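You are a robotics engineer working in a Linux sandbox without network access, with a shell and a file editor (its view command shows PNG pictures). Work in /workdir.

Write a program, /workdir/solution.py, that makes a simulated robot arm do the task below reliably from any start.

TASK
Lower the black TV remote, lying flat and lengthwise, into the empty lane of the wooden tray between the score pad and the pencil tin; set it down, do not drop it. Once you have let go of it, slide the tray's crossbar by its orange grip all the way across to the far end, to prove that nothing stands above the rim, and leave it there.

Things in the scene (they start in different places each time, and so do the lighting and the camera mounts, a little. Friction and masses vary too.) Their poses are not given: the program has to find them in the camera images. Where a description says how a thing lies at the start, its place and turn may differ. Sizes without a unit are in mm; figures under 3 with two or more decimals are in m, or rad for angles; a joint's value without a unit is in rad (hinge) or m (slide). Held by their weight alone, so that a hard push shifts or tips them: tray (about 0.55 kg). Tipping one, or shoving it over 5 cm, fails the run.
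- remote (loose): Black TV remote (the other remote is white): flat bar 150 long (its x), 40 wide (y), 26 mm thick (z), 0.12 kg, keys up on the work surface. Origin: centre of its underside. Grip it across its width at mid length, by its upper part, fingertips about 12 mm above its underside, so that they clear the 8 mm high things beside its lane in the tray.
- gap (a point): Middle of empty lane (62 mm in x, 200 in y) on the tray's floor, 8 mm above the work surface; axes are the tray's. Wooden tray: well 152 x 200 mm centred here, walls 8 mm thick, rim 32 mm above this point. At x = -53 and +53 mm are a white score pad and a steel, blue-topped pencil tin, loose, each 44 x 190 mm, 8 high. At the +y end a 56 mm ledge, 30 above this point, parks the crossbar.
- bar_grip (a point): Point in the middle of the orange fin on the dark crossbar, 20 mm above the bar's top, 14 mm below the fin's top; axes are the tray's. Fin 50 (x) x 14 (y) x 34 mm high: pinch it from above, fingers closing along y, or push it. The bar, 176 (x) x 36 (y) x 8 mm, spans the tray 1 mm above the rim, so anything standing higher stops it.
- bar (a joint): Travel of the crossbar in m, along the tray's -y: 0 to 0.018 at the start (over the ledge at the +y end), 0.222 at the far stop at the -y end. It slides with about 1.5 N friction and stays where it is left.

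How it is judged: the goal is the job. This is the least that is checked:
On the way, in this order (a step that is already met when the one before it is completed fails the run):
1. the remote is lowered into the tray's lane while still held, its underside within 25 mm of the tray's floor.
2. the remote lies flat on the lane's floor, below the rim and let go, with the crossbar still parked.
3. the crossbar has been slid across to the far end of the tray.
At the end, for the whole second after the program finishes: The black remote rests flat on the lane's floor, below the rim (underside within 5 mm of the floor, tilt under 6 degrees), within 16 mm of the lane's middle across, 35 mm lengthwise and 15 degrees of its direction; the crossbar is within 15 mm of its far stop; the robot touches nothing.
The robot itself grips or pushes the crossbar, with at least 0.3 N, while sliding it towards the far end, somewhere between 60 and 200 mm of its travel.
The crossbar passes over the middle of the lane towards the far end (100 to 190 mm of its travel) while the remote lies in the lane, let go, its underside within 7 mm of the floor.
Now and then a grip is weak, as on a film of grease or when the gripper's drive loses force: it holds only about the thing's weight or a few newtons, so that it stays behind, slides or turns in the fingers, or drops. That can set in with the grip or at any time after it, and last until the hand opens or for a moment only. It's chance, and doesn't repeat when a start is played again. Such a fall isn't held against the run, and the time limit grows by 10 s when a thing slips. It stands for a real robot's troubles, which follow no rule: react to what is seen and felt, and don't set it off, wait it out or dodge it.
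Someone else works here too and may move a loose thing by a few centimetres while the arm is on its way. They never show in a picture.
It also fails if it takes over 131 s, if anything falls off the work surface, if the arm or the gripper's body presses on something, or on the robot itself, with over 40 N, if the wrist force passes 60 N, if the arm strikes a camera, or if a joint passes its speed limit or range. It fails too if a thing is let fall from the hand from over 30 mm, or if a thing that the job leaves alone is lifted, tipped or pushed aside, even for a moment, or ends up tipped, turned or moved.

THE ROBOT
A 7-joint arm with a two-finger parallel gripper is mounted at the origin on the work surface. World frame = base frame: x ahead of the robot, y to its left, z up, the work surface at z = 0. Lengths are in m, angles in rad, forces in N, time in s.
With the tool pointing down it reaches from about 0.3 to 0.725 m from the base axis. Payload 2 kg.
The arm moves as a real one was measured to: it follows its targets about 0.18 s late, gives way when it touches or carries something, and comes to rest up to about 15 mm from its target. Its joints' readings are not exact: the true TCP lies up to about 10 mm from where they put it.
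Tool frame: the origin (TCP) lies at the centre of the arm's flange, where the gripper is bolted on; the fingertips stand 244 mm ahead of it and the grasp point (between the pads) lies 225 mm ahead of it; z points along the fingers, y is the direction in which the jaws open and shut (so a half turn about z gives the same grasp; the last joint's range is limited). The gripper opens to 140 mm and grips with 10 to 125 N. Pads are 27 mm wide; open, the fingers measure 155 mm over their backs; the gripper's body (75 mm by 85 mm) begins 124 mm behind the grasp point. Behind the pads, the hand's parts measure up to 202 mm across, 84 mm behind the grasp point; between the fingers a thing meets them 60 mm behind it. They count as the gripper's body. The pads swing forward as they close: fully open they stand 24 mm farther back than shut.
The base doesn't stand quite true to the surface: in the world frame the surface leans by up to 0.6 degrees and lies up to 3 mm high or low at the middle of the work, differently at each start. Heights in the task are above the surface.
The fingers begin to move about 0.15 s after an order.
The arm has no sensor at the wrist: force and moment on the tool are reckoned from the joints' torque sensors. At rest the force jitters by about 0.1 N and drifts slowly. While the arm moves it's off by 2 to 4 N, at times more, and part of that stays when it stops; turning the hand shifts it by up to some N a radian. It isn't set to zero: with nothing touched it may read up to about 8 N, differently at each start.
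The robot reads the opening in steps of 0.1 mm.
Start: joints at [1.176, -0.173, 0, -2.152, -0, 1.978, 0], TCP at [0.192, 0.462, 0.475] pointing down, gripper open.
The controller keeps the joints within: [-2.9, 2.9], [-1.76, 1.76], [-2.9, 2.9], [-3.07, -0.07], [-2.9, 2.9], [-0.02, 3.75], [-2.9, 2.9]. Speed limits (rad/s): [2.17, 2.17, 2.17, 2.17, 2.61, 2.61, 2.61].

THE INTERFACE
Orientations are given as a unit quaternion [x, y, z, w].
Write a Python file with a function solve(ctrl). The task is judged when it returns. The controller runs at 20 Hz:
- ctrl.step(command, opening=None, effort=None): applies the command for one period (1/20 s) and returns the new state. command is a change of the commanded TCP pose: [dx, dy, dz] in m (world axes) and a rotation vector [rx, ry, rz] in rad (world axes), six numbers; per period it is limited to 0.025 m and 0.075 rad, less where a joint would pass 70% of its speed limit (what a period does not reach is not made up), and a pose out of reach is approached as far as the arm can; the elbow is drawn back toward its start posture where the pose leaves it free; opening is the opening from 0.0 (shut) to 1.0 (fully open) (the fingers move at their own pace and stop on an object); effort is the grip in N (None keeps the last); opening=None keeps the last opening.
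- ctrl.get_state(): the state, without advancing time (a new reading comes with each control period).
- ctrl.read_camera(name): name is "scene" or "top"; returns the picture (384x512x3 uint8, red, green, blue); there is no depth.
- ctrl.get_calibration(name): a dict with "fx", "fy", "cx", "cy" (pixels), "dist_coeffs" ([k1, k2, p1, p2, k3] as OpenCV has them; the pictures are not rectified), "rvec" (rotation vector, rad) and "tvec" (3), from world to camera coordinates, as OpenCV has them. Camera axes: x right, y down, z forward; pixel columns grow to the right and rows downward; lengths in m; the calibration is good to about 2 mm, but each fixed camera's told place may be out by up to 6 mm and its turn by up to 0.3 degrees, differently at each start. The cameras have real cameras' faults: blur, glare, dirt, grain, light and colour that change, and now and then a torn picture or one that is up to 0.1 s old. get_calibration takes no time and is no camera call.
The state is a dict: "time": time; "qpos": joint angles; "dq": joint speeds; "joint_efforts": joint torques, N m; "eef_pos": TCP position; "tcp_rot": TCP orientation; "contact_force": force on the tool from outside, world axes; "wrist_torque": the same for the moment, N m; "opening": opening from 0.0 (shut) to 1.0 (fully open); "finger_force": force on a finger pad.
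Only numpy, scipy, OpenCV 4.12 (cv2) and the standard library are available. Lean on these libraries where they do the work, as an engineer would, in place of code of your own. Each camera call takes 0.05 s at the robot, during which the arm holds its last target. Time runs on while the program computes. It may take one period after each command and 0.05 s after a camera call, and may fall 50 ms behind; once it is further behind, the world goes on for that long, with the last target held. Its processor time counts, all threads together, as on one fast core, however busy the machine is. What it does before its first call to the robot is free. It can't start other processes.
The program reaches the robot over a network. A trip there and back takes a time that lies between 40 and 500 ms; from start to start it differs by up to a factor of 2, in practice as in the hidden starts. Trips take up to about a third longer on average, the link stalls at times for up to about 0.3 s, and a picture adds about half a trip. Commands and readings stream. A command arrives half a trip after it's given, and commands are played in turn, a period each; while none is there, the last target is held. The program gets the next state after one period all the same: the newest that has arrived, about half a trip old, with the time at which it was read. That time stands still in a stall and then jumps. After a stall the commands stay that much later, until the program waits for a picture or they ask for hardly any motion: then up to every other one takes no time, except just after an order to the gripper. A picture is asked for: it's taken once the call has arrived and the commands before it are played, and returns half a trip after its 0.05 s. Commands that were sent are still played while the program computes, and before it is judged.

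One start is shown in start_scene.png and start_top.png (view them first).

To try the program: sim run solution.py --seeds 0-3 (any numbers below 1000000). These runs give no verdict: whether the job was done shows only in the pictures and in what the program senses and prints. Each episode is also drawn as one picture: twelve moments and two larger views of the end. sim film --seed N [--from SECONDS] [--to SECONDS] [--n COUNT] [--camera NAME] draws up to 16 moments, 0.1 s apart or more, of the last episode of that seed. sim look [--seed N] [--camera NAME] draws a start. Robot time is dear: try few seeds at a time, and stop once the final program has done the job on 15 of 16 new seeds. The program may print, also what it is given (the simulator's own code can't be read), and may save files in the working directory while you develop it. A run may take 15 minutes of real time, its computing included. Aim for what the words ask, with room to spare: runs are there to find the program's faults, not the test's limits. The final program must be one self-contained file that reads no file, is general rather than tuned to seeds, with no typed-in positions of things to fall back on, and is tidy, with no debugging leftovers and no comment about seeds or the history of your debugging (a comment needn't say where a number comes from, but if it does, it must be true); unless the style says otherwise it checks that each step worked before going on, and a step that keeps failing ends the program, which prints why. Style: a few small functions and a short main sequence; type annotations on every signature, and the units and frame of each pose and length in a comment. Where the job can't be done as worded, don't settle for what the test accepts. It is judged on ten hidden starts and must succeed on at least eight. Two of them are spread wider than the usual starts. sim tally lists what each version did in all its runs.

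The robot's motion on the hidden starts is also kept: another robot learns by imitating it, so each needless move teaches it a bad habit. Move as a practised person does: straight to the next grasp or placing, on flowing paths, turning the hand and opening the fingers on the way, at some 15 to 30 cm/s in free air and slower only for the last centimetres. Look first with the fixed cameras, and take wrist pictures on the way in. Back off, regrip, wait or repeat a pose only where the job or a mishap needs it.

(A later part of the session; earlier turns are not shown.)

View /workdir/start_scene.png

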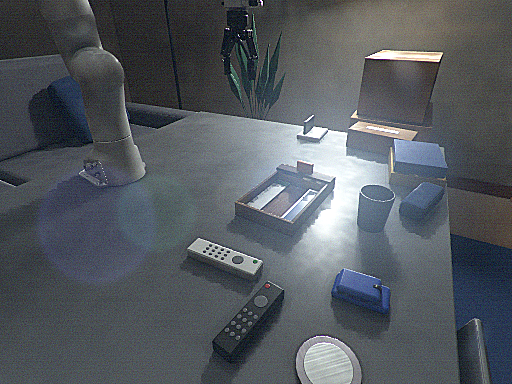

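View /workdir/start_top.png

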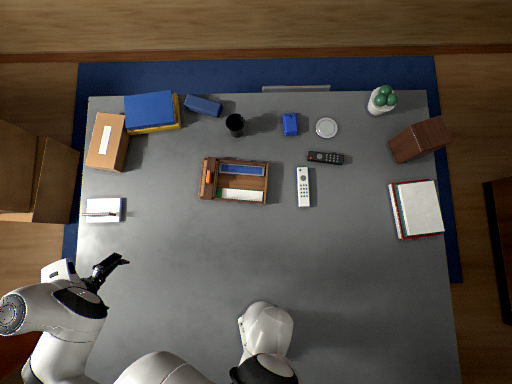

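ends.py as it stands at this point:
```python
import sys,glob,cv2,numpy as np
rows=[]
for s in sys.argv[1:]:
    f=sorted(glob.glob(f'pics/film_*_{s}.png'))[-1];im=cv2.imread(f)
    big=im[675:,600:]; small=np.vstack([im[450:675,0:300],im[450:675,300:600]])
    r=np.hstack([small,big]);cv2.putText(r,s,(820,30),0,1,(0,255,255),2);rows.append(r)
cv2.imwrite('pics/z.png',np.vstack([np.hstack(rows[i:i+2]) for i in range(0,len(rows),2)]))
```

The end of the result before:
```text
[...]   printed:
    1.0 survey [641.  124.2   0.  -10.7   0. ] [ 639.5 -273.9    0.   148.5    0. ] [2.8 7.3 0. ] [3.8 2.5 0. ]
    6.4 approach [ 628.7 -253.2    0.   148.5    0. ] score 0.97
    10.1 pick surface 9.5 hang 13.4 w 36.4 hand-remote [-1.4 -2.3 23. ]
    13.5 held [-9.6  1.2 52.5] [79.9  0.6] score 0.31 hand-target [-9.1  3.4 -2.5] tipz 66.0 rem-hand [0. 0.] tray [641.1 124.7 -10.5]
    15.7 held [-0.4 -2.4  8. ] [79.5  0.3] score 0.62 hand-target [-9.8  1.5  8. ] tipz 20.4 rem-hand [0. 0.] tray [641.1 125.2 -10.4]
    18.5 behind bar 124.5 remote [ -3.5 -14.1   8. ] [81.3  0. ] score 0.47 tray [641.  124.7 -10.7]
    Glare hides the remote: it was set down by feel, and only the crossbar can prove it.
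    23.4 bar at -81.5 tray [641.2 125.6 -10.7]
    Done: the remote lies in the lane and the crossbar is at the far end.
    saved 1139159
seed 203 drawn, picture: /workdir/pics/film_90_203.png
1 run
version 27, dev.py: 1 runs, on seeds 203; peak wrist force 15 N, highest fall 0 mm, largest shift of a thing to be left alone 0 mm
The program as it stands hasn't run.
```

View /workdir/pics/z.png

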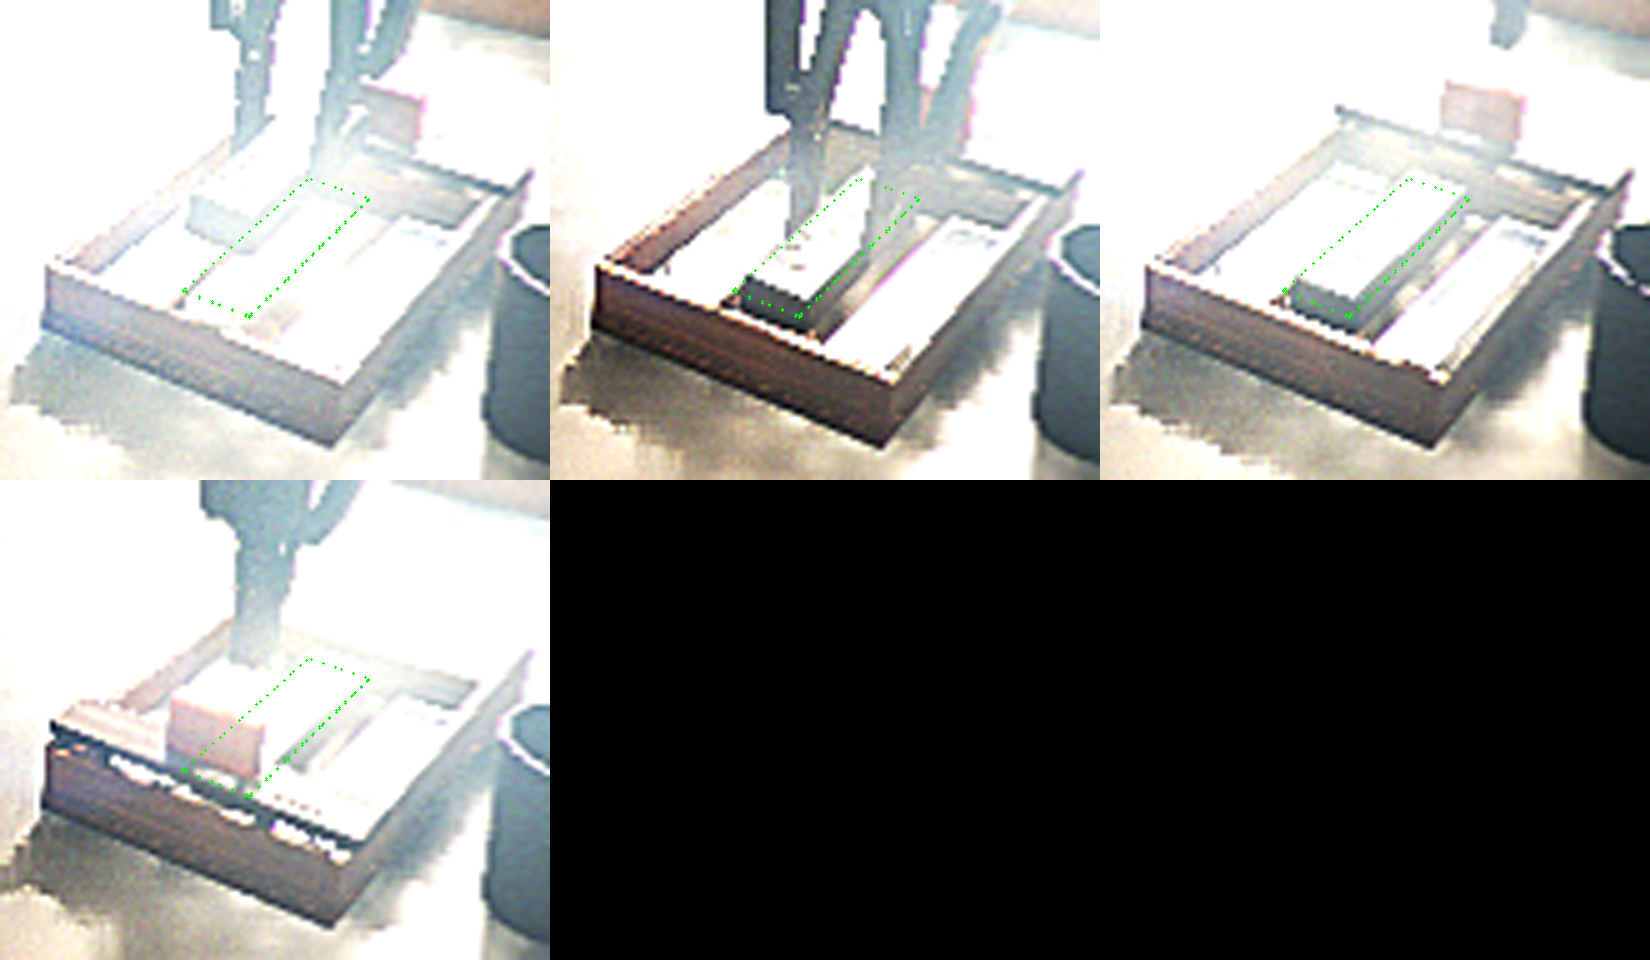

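```bash
cd /workdir && md5sum solution.py; sim run solution.py --seeds 300-303 | grep -v drawn; sim tally | tail -1; python3 ends.py 300 301 302 303
```

View /workdir/pics/z.png

```text
6d2f63a080a93c0ac7df9a78a79868b9  solution.py
seed 300: ran (27.97 s, 1.6 s of it while the program computed)
  peaks (forces smoothed over 0.04 s; joint_speed as a share of its limit): {'wrist_N': 15.81, 'joint_speed': 0.56}; upsets: ['remote was moved 15 mm at 6.1 s']
  printed:
    Done: the remote lies in the lane and the crossbar is at the far end.
seed 301: ran (27.27 s, 1.56 s of it while the program computed)
  peaks (forces smoothed over 0.04 s; joint_speed as a share of its limit): {'wrist_N': 16.47, 'joint_speed': 0.38}; upsets: ['remote was moved 23 mm at 5.8 s']
  printed:
    Done: the remote lies in the lane and the crossbar is at the far end.
seed 302: ran (25.47 s, 1.61 s of it while the program computed)
  peaks (forces smoothed over 0.04 s; joint_speed as a share of its limit): {'wrist_N': 12.34, 'joint_speed': 0.41}; upsets: ['remote was moved 35 mm at 5.5 s']
  printed:
    Done: the remote lies in the lane and the crossbar is at the far end.
seed 303: ran (29.27 s, 1.57 s of it while the program computed)
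  peaks (forces smoothed over 0.04 s; joint_speed as a share of its limit): {'wrist_N': 16.23, 'joint_speed': 0.58}
  printed:
    Done: the remote lies in the lane and the crossbar is at the far end.
4 run
version 28, solution.py as it stands: 4 runs, on seeds 300-303; peak wrist force 16 N, highest fall 0 mm, largest shift of a thing to be left alone 1 mm
```

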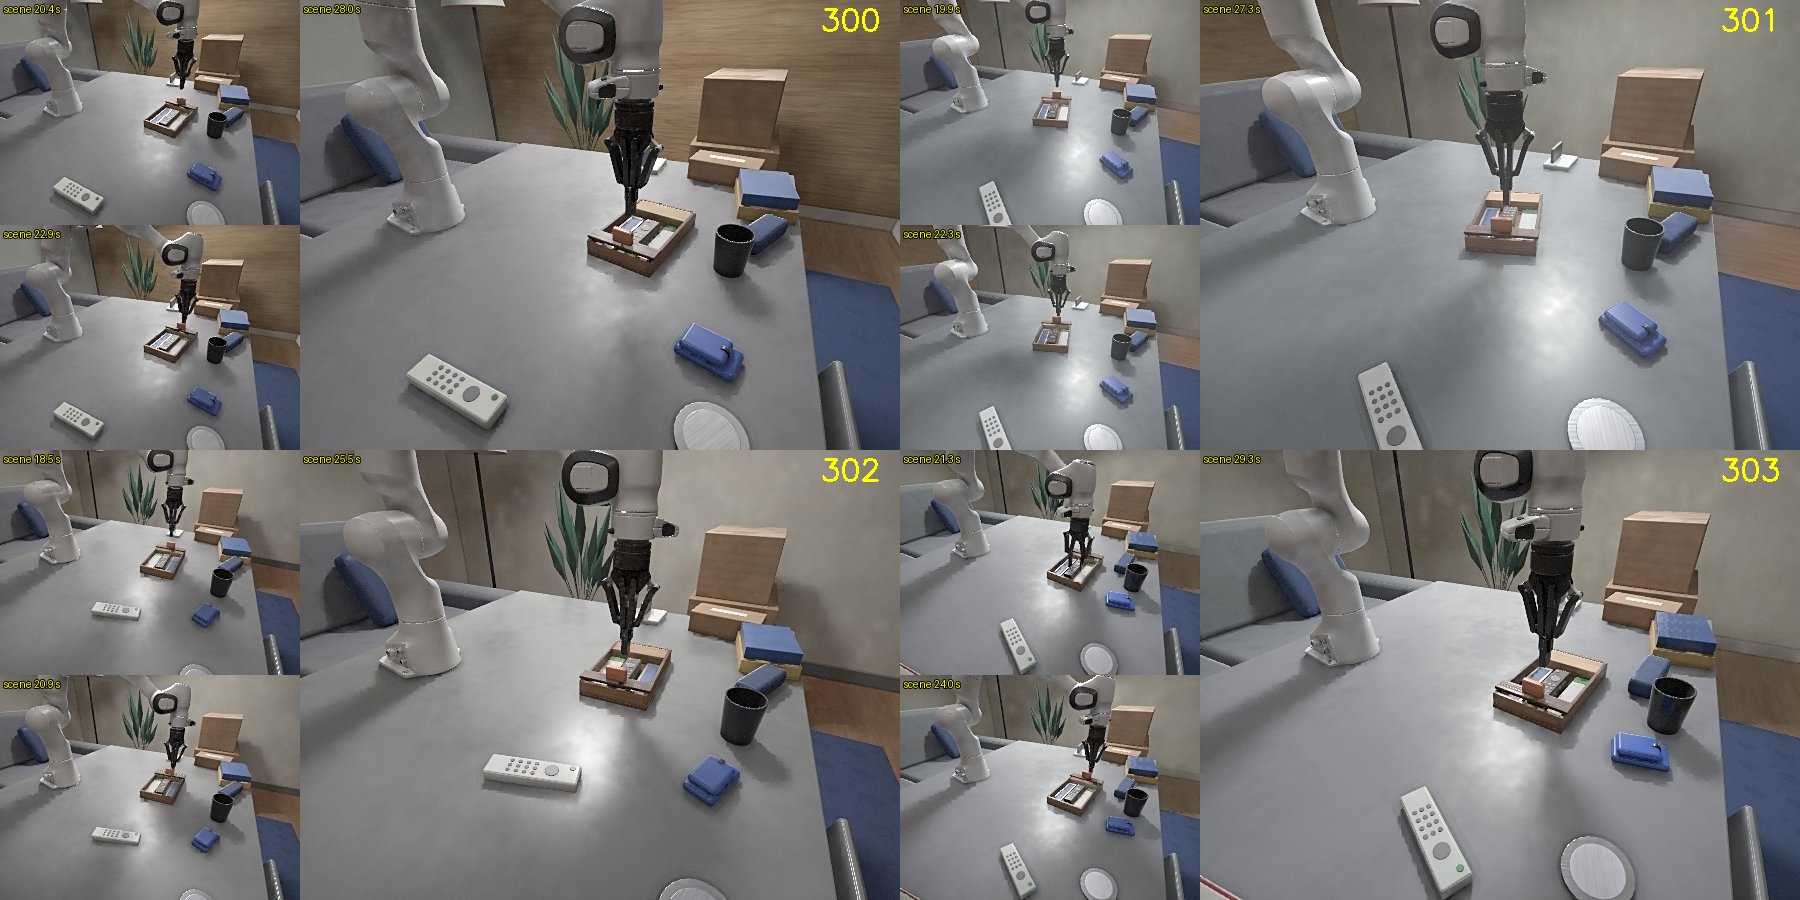

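```bash
cd /workdir && sim run solution.py --seeds 304-307 | grep -v drawn; sim tally | tail -1; python3 ends.py 304 305 306 307
```

View /workdir/pics/z.png

```text
seed 304: ran (26.94 s, 1.58 s of it while the program computed)
  peaks (forces smoothed over 0.04 s; joint_speed as a share of its limit): {'wrist_N': 17.88, 'joint_speed': 0.37}
  printed:
    Done: the remote lies in the lane and the crossbar is at the far end.
seed 305: ran (27.87 s, 1.71 s of it while the program computed)
  peaks (forces smoothed over 0.04 s; joint_speed as a share of its limit): {'wrist_N': 15.38, 'joint_speed': 0.39}; upsets: ['remote was moved 32 mm at 6.1 s']
  printed:
    Done: the remote lies in the lane and the crossbar is at the far end.
seed 306: ran (25.83 s, 1.7 s of it while the program computed)
  peaks (forces smoothed over 0.04 s; joint_speed as a share of its limit): {'wrist_N': 15.22, 'joint_speed': 0.45}; upsets: ['remote was moved 31 mm at 5.3 s']
  printed:
    Done: the remote lies in the lane and the crossbar is at the far end.
seed 307: ran (24.91 s, 1.79 s of it while the program computed)
  peaks (forces smoothed over 0.04 s; joint_speed as a share of its limit): {'wrist_N': 12.34, 'joint_speed': 0.33}
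  printed:
    Done: the remote lies in the lane and the crossbar is at the far end.
4 run
version 28, solution.py as it stands: 8 runs, on seeds 300-307; peak wrist force 18 N, highest fall 0 mm, largest shift of a thing to be left alone 3 mm
```

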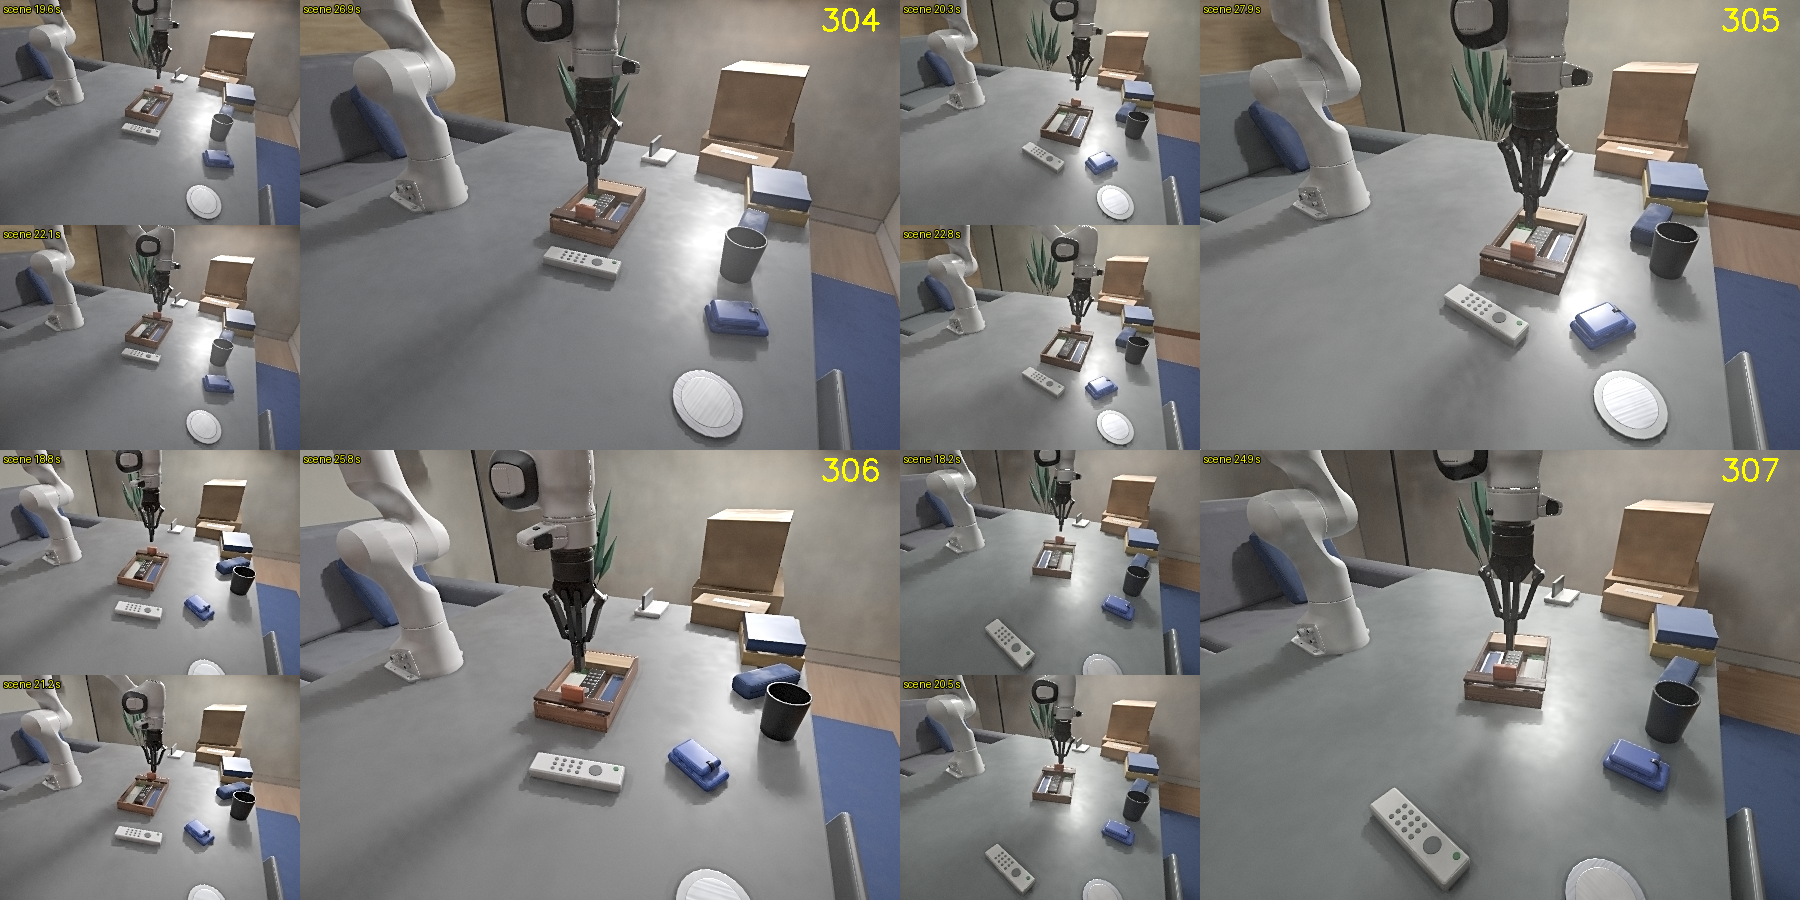

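```bash
cd /workdir && sim run solution.py --seeds 308-311 | grep -v drawn; sim tally | tail -1; python3 ends.py 308 309 310 311
```

View /workdir/pics/z.png

```text
seed 308: ran (26.42 s, 1.61 s of it while the program computed)
  peaks (forces smoothed over 0.04 s; joint_speed as a share of its limit): {'wrist_N': 14.11, 'joint_speed': 0.59}; upsets: ['remote was moved 21 mm at 5.7 s']
  printed:
    Done: the remote lies in the lane and the crossbar is at the far end.
seed 309: ran (30.37 s, 1.79 s of it while the program computed)
  peaks (forces smoothed over 0.04 s; joint_speed as a share of its limit): {'wrist_N': 13.09, 'joint_speed': 0.35}
  printed:
    Mishap: the grip on the remote gave way.
    Done: the remote lies in the lane and the crossbar is at the far end.
seed 310: ran (25.62 s, 1.55 s of it while the program computed)
  peaks (forces smoothed over 0.04 s; joint_speed as a share of its limit): {'wrist_N': 14.34, 'joint_speed': 0.37}
  printed:
    Done: the remote lies in the lane and the crossbar is at the far end.
seed 311: ran (25.64 s, 1.62 s of it while the program computed)
  peaks (forces smoothed over 0.04 s; joint_speed as a share of its limit): {'wrist_N': 22.26, 'joint_speed': 0.26}
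  printed:
    Done: the remote lies in the lane and the crossbar is at the far end.
4 run
version 28, solution.py as it stands: 12 runs, on seeds 300-311; peak wrist force 22 N, highest fall 0 mm, largest shift of a thing to be left alone 3 mm
```

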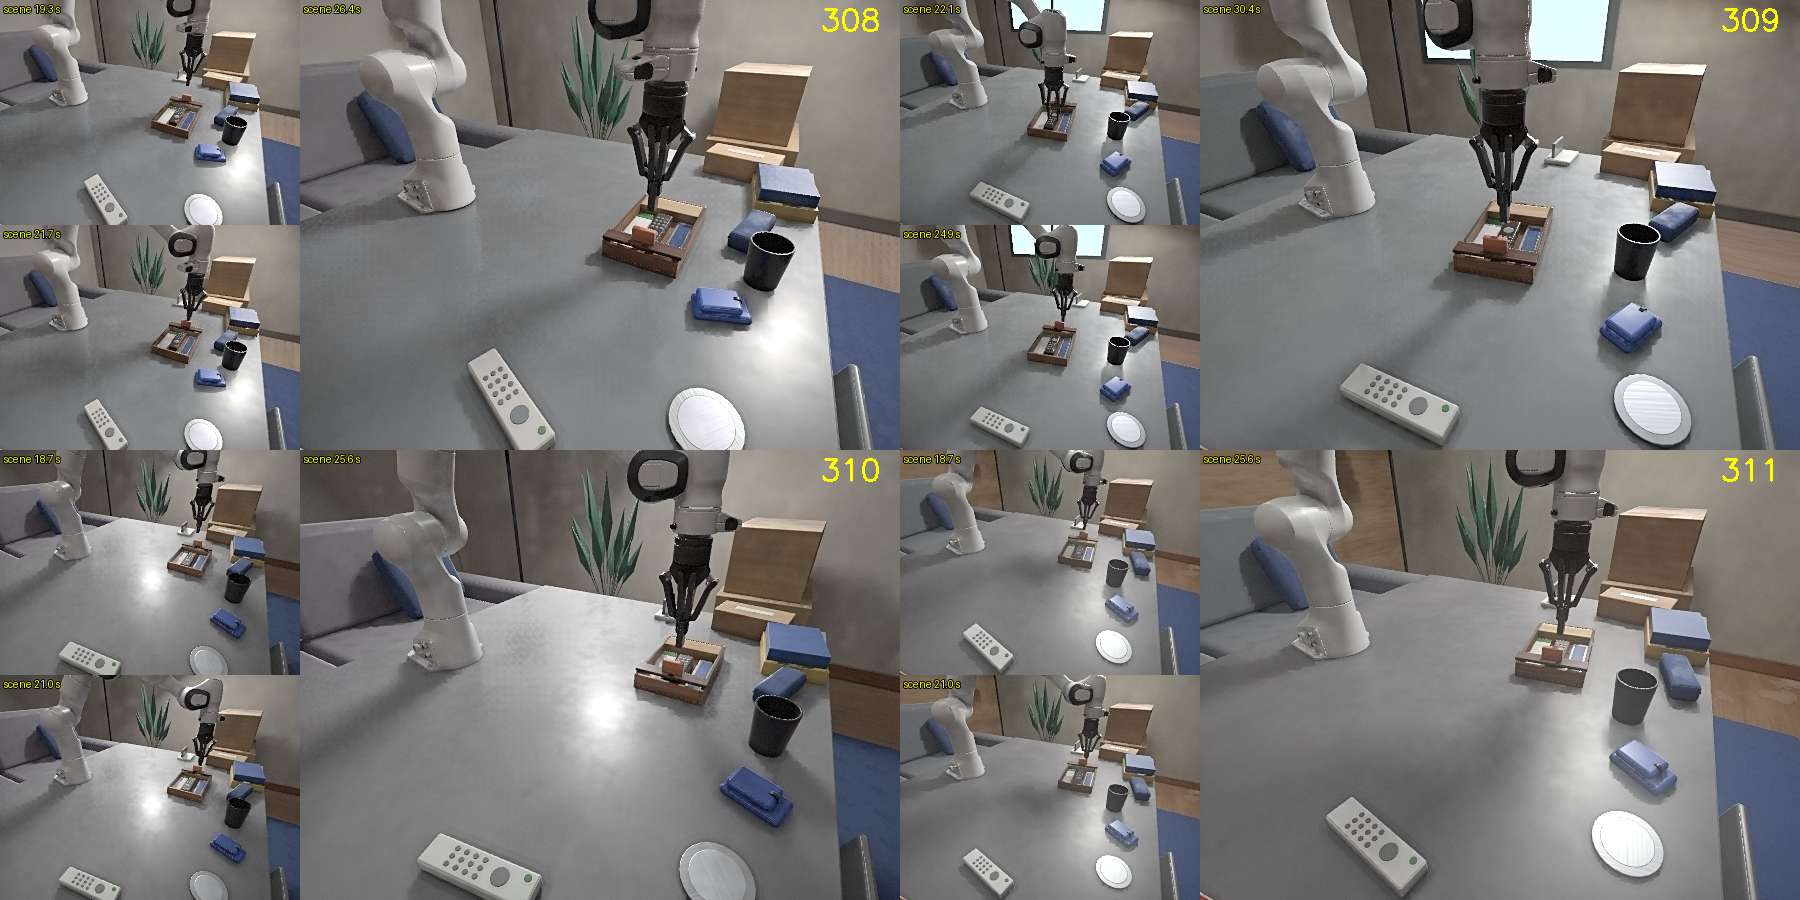

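```bash
cd /workdir && sim run solution.py --seeds 312-315 | grep -v drawn; sim tally | tail -1; python3 ends.py 312 313 314 315; md5sum solution.py; wc -l solution.py; grep -niE 'seed|debug|todo|pickle|open\(' solution.py
```

View /workdir/pics/z.png

```text
seed 312: ran (21.03 s, 1.87 s of it while the program computed)
  peaks (forces smoothed over 0.04 s; joint_speed as a share of its limit): {'wrist_N': 17.99, 'joint_speed': 0.34}; upsets: ['remote was moved 31 mm at 5.5 s']
  printed:
    Mishap: the fingertips did not come down on the work surface.
    Mishap: the fingertips did not come down on the work surface.
    Mishap: the fingertips did not come down on the work surface.
    Mishap: the fingertips did not come down on the work surface.
    Stopped: the remote is not in the lane after 4 tries.
seed 313: ran (25.83 s, 1.6 s of it while the program computed)
  peaks (forces smoothed over 0.04 s; joint_speed as a share of its limit): {'wrist_N': 17.94, 'joint_speed': 0.53}; upsets: ['remote was moved 16 mm at 4.8 s']
  printed:
    Done: the remote lies in the lane and the crossbar is at the far end.
seed 314: ran (25.9 s, 1.62 s of it while the program computed)
  peaks (forces smoothed over 0.04 s; joint_speed as a share of its limit): {'wrist_N': 15.4, 'joint_speed': 0.58}; upsets: ['remote was moved 18 mm at 5.7 s']
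  printed:
    Done: the remote lies in the lane and the crossbar is at the far end.
seed 315: ran (25.2 s, 1.64 s of it while the program computed)
  peaks (forces smoothed over 0.04 s; joint_speed as a share of its limit): {'wrist_N': 17.25, 'joint_speed': 0.36}
  printed:
    Done: the remote lies in the lane and the crossbar is at the far end.
4 run
version 28, solution.py as it stands: 16 runs, on seeds 300-315; peak wrist force 22 N, highest fall 0 mm, largest shift of a thing to be left alone 6 mm
6d2f63a080a93c0ac7df9a78a79868b9  solution.py
676 solution.py
```

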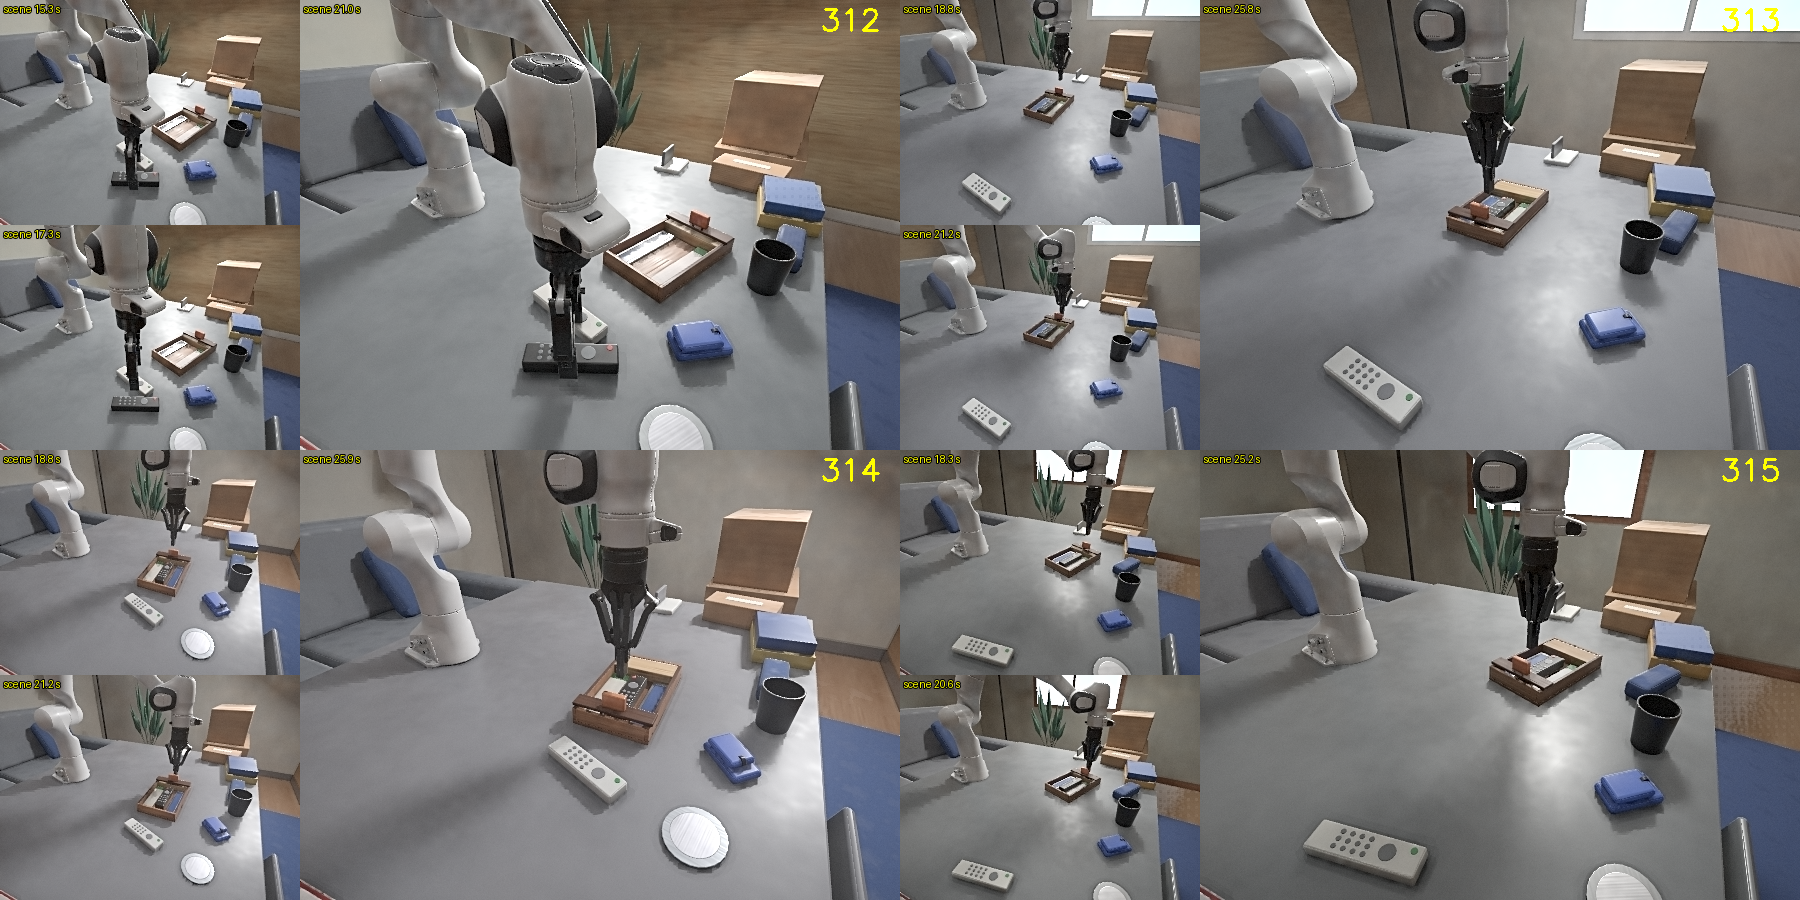

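```bash
cd /workdir && sim film --seed 312 --from 7.4 --to 10.4 --n 8 --camera scene; cp $(ls -t pics/part*312.png | head -1) pics/a.png; sim film --seed 312 --from 0.5 --to 21 --n 16 --camera top; cp $(ls -t pics/part*312.png | head -1) pics/b.png; python3 - <<'P'
import cv2,numpy as np,glob
a=cv2.imread('pics/a.png');b=cv2.imread('pics/b.png');print(a.shape,b.shape)
fa=[a[r*225:(r+1)*225,c*300:(c+1)*300] for r in range(a.shape[0]//225) for c in range(4)]
fb=[b[r*225:(r+1)*225,c*300:(c+1)*300] for r in range(4) for c in range(4)]
def z(f,y,x):
    k=cv2.resize(f[y:y+70,x:x+70],None,fx=6,fy=6,interpolation=cv2.INTER_CUBIC);k[:24,:140]=cv2.resize(f[:12,:70],None,fx=2,fy=2);return k
A=[z(f,130,100) for f in fa[:8]];B=[z(fb[i],60,150) for i in(0,3,4,5)]
cv2.imwrite('pics/z.png',np.vstack([np.hstack(A[:4]),np.hstack(A[4:]),np.hstack(B)]))
P
```

View /workdir/pics/z.png

```text
picture: /workdir/pics/part_4_312.png
picture: /workdir/pics/part_5_312.png
(900, 1200, 3) (900, 1200, 3)
```

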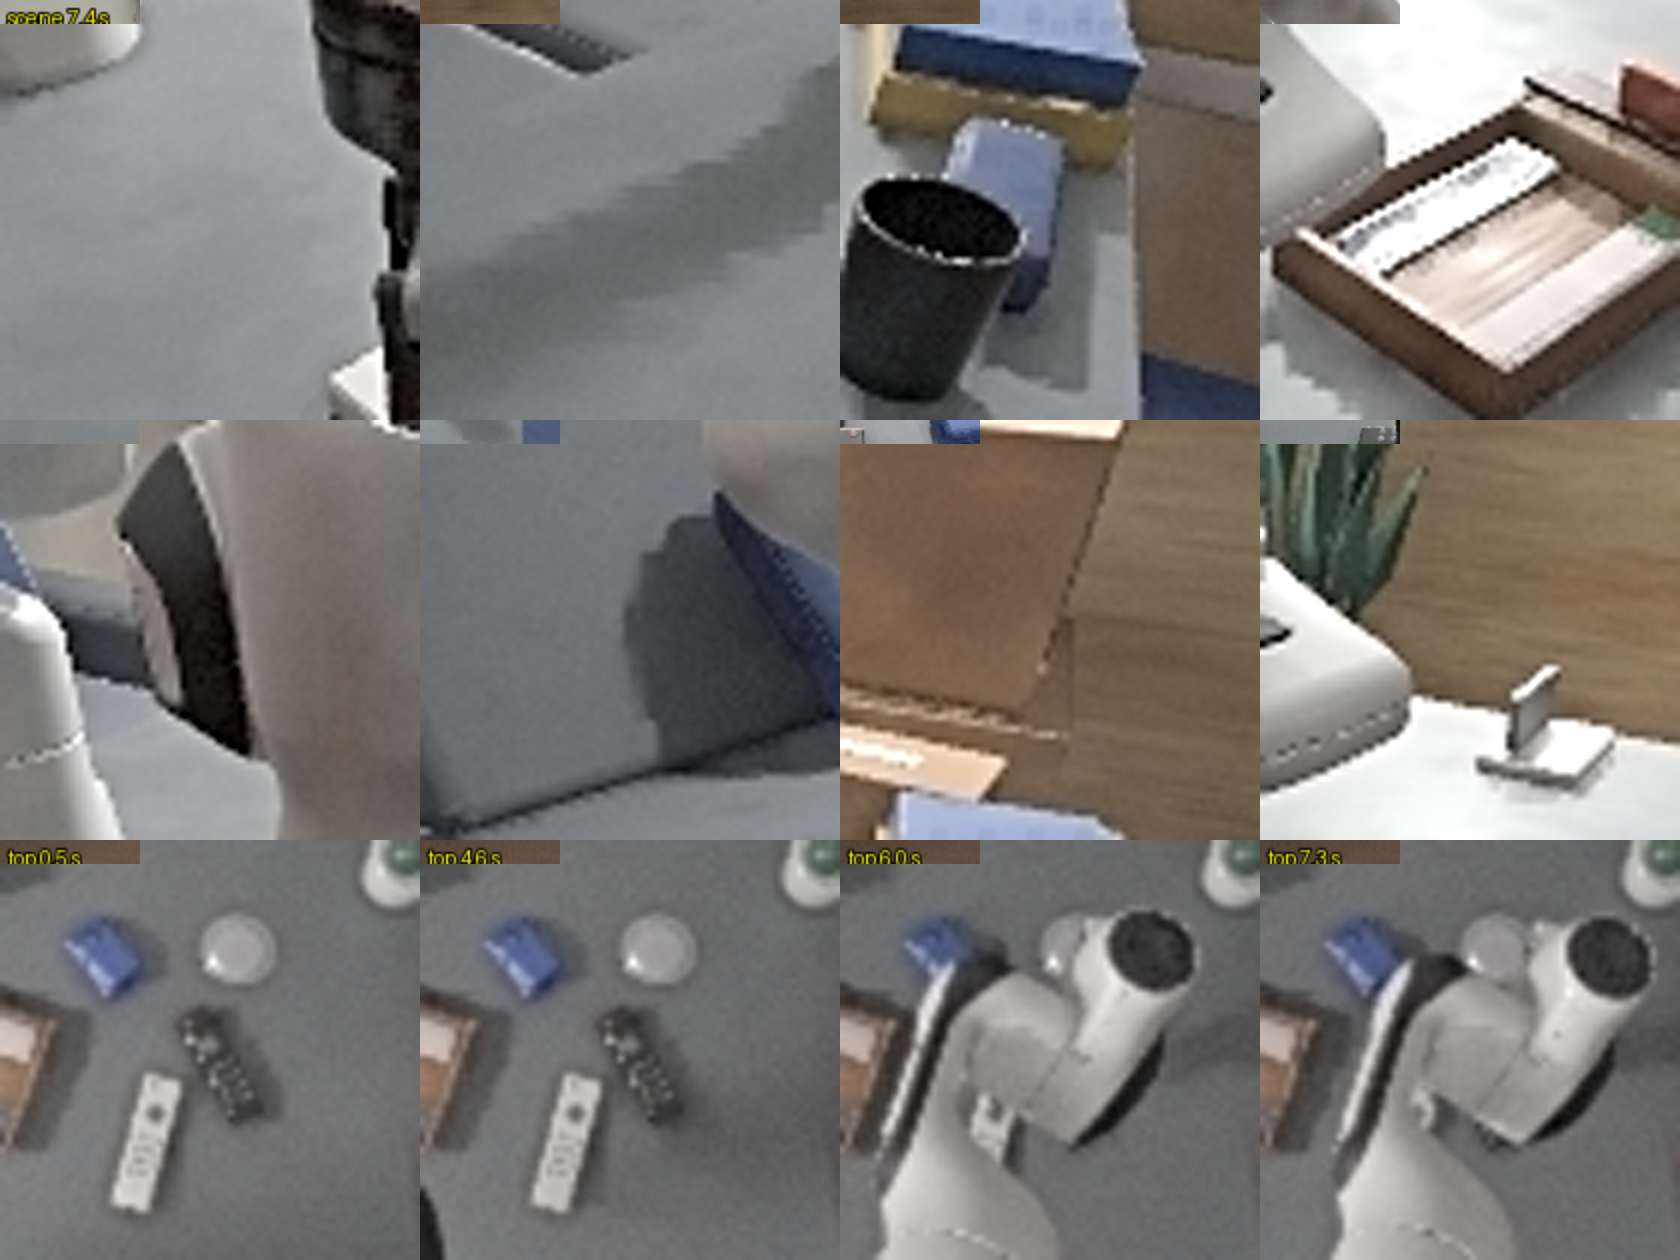

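```bash
cd /workdir && python3 - <<'P'
import cv2,numpy as np
a=cv2.imread('pics/a.png')
f=[a[r*300:(r+1)*300,c*400:(c+1)*400] for r in range(3) for c in range(3)][:8]
o=[]
for x in f:
    k=cv2.resize(x[180:265,138:223],None,fx=5,fy=5,interpolation=cv2.INTER_CUBIC);k[:24,:140]=cv2.resize(x[:12,:70],None,fx=2,fy=2);o.append(k)
cv2.imwrite('pics/z.png',np.vstack([np.hstack(o[:4]),np.hstack(o[4:])]))
P
```

View /workdir/pics/z.png

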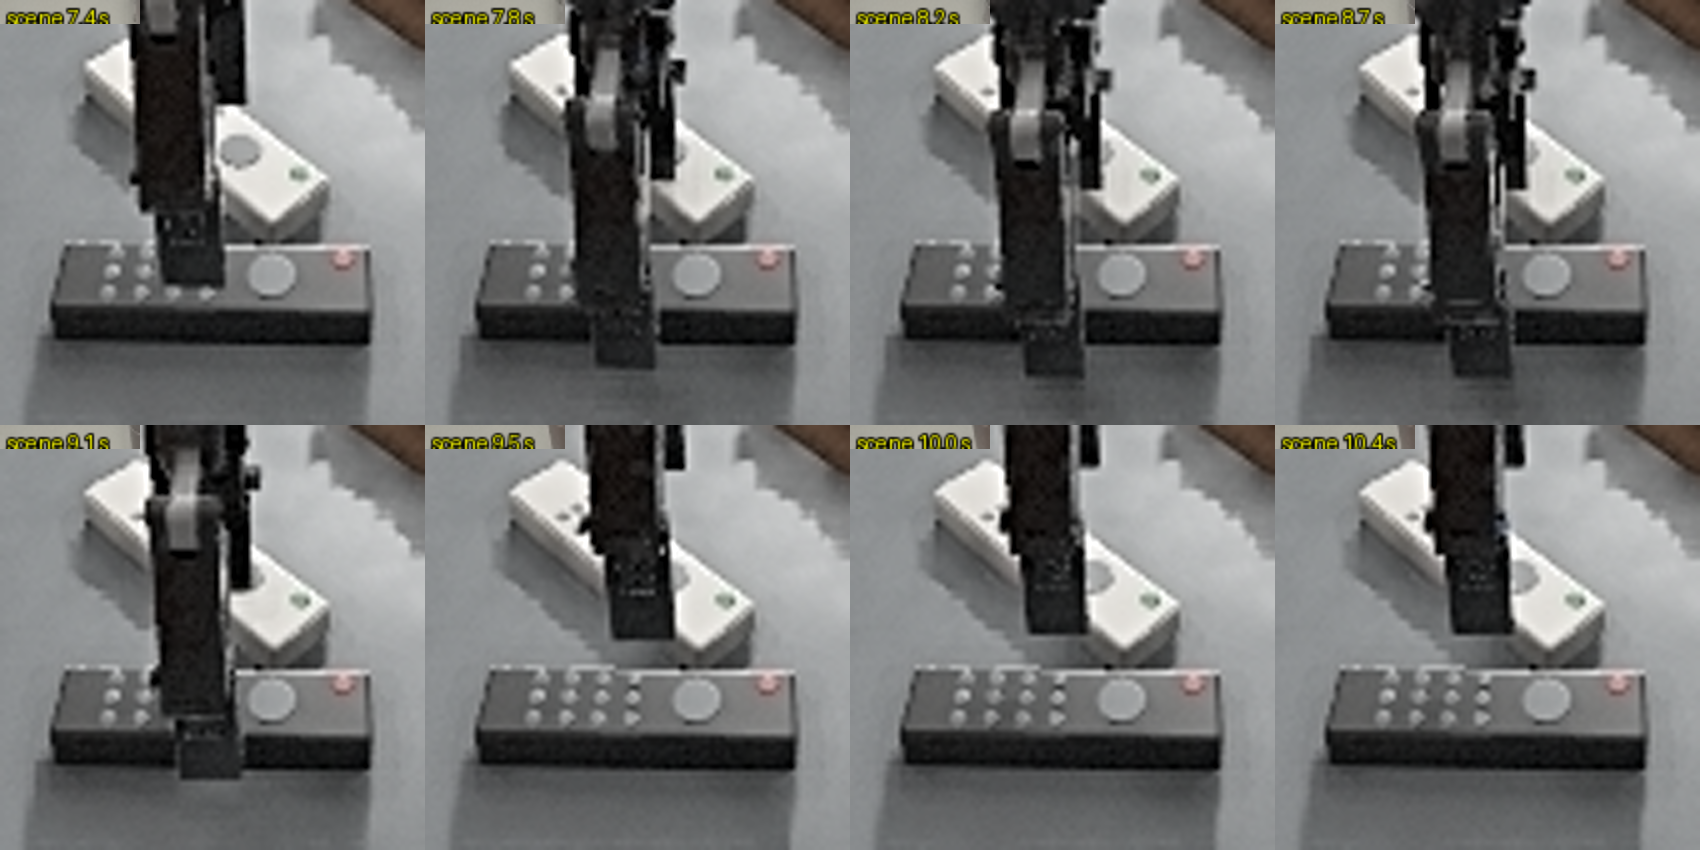

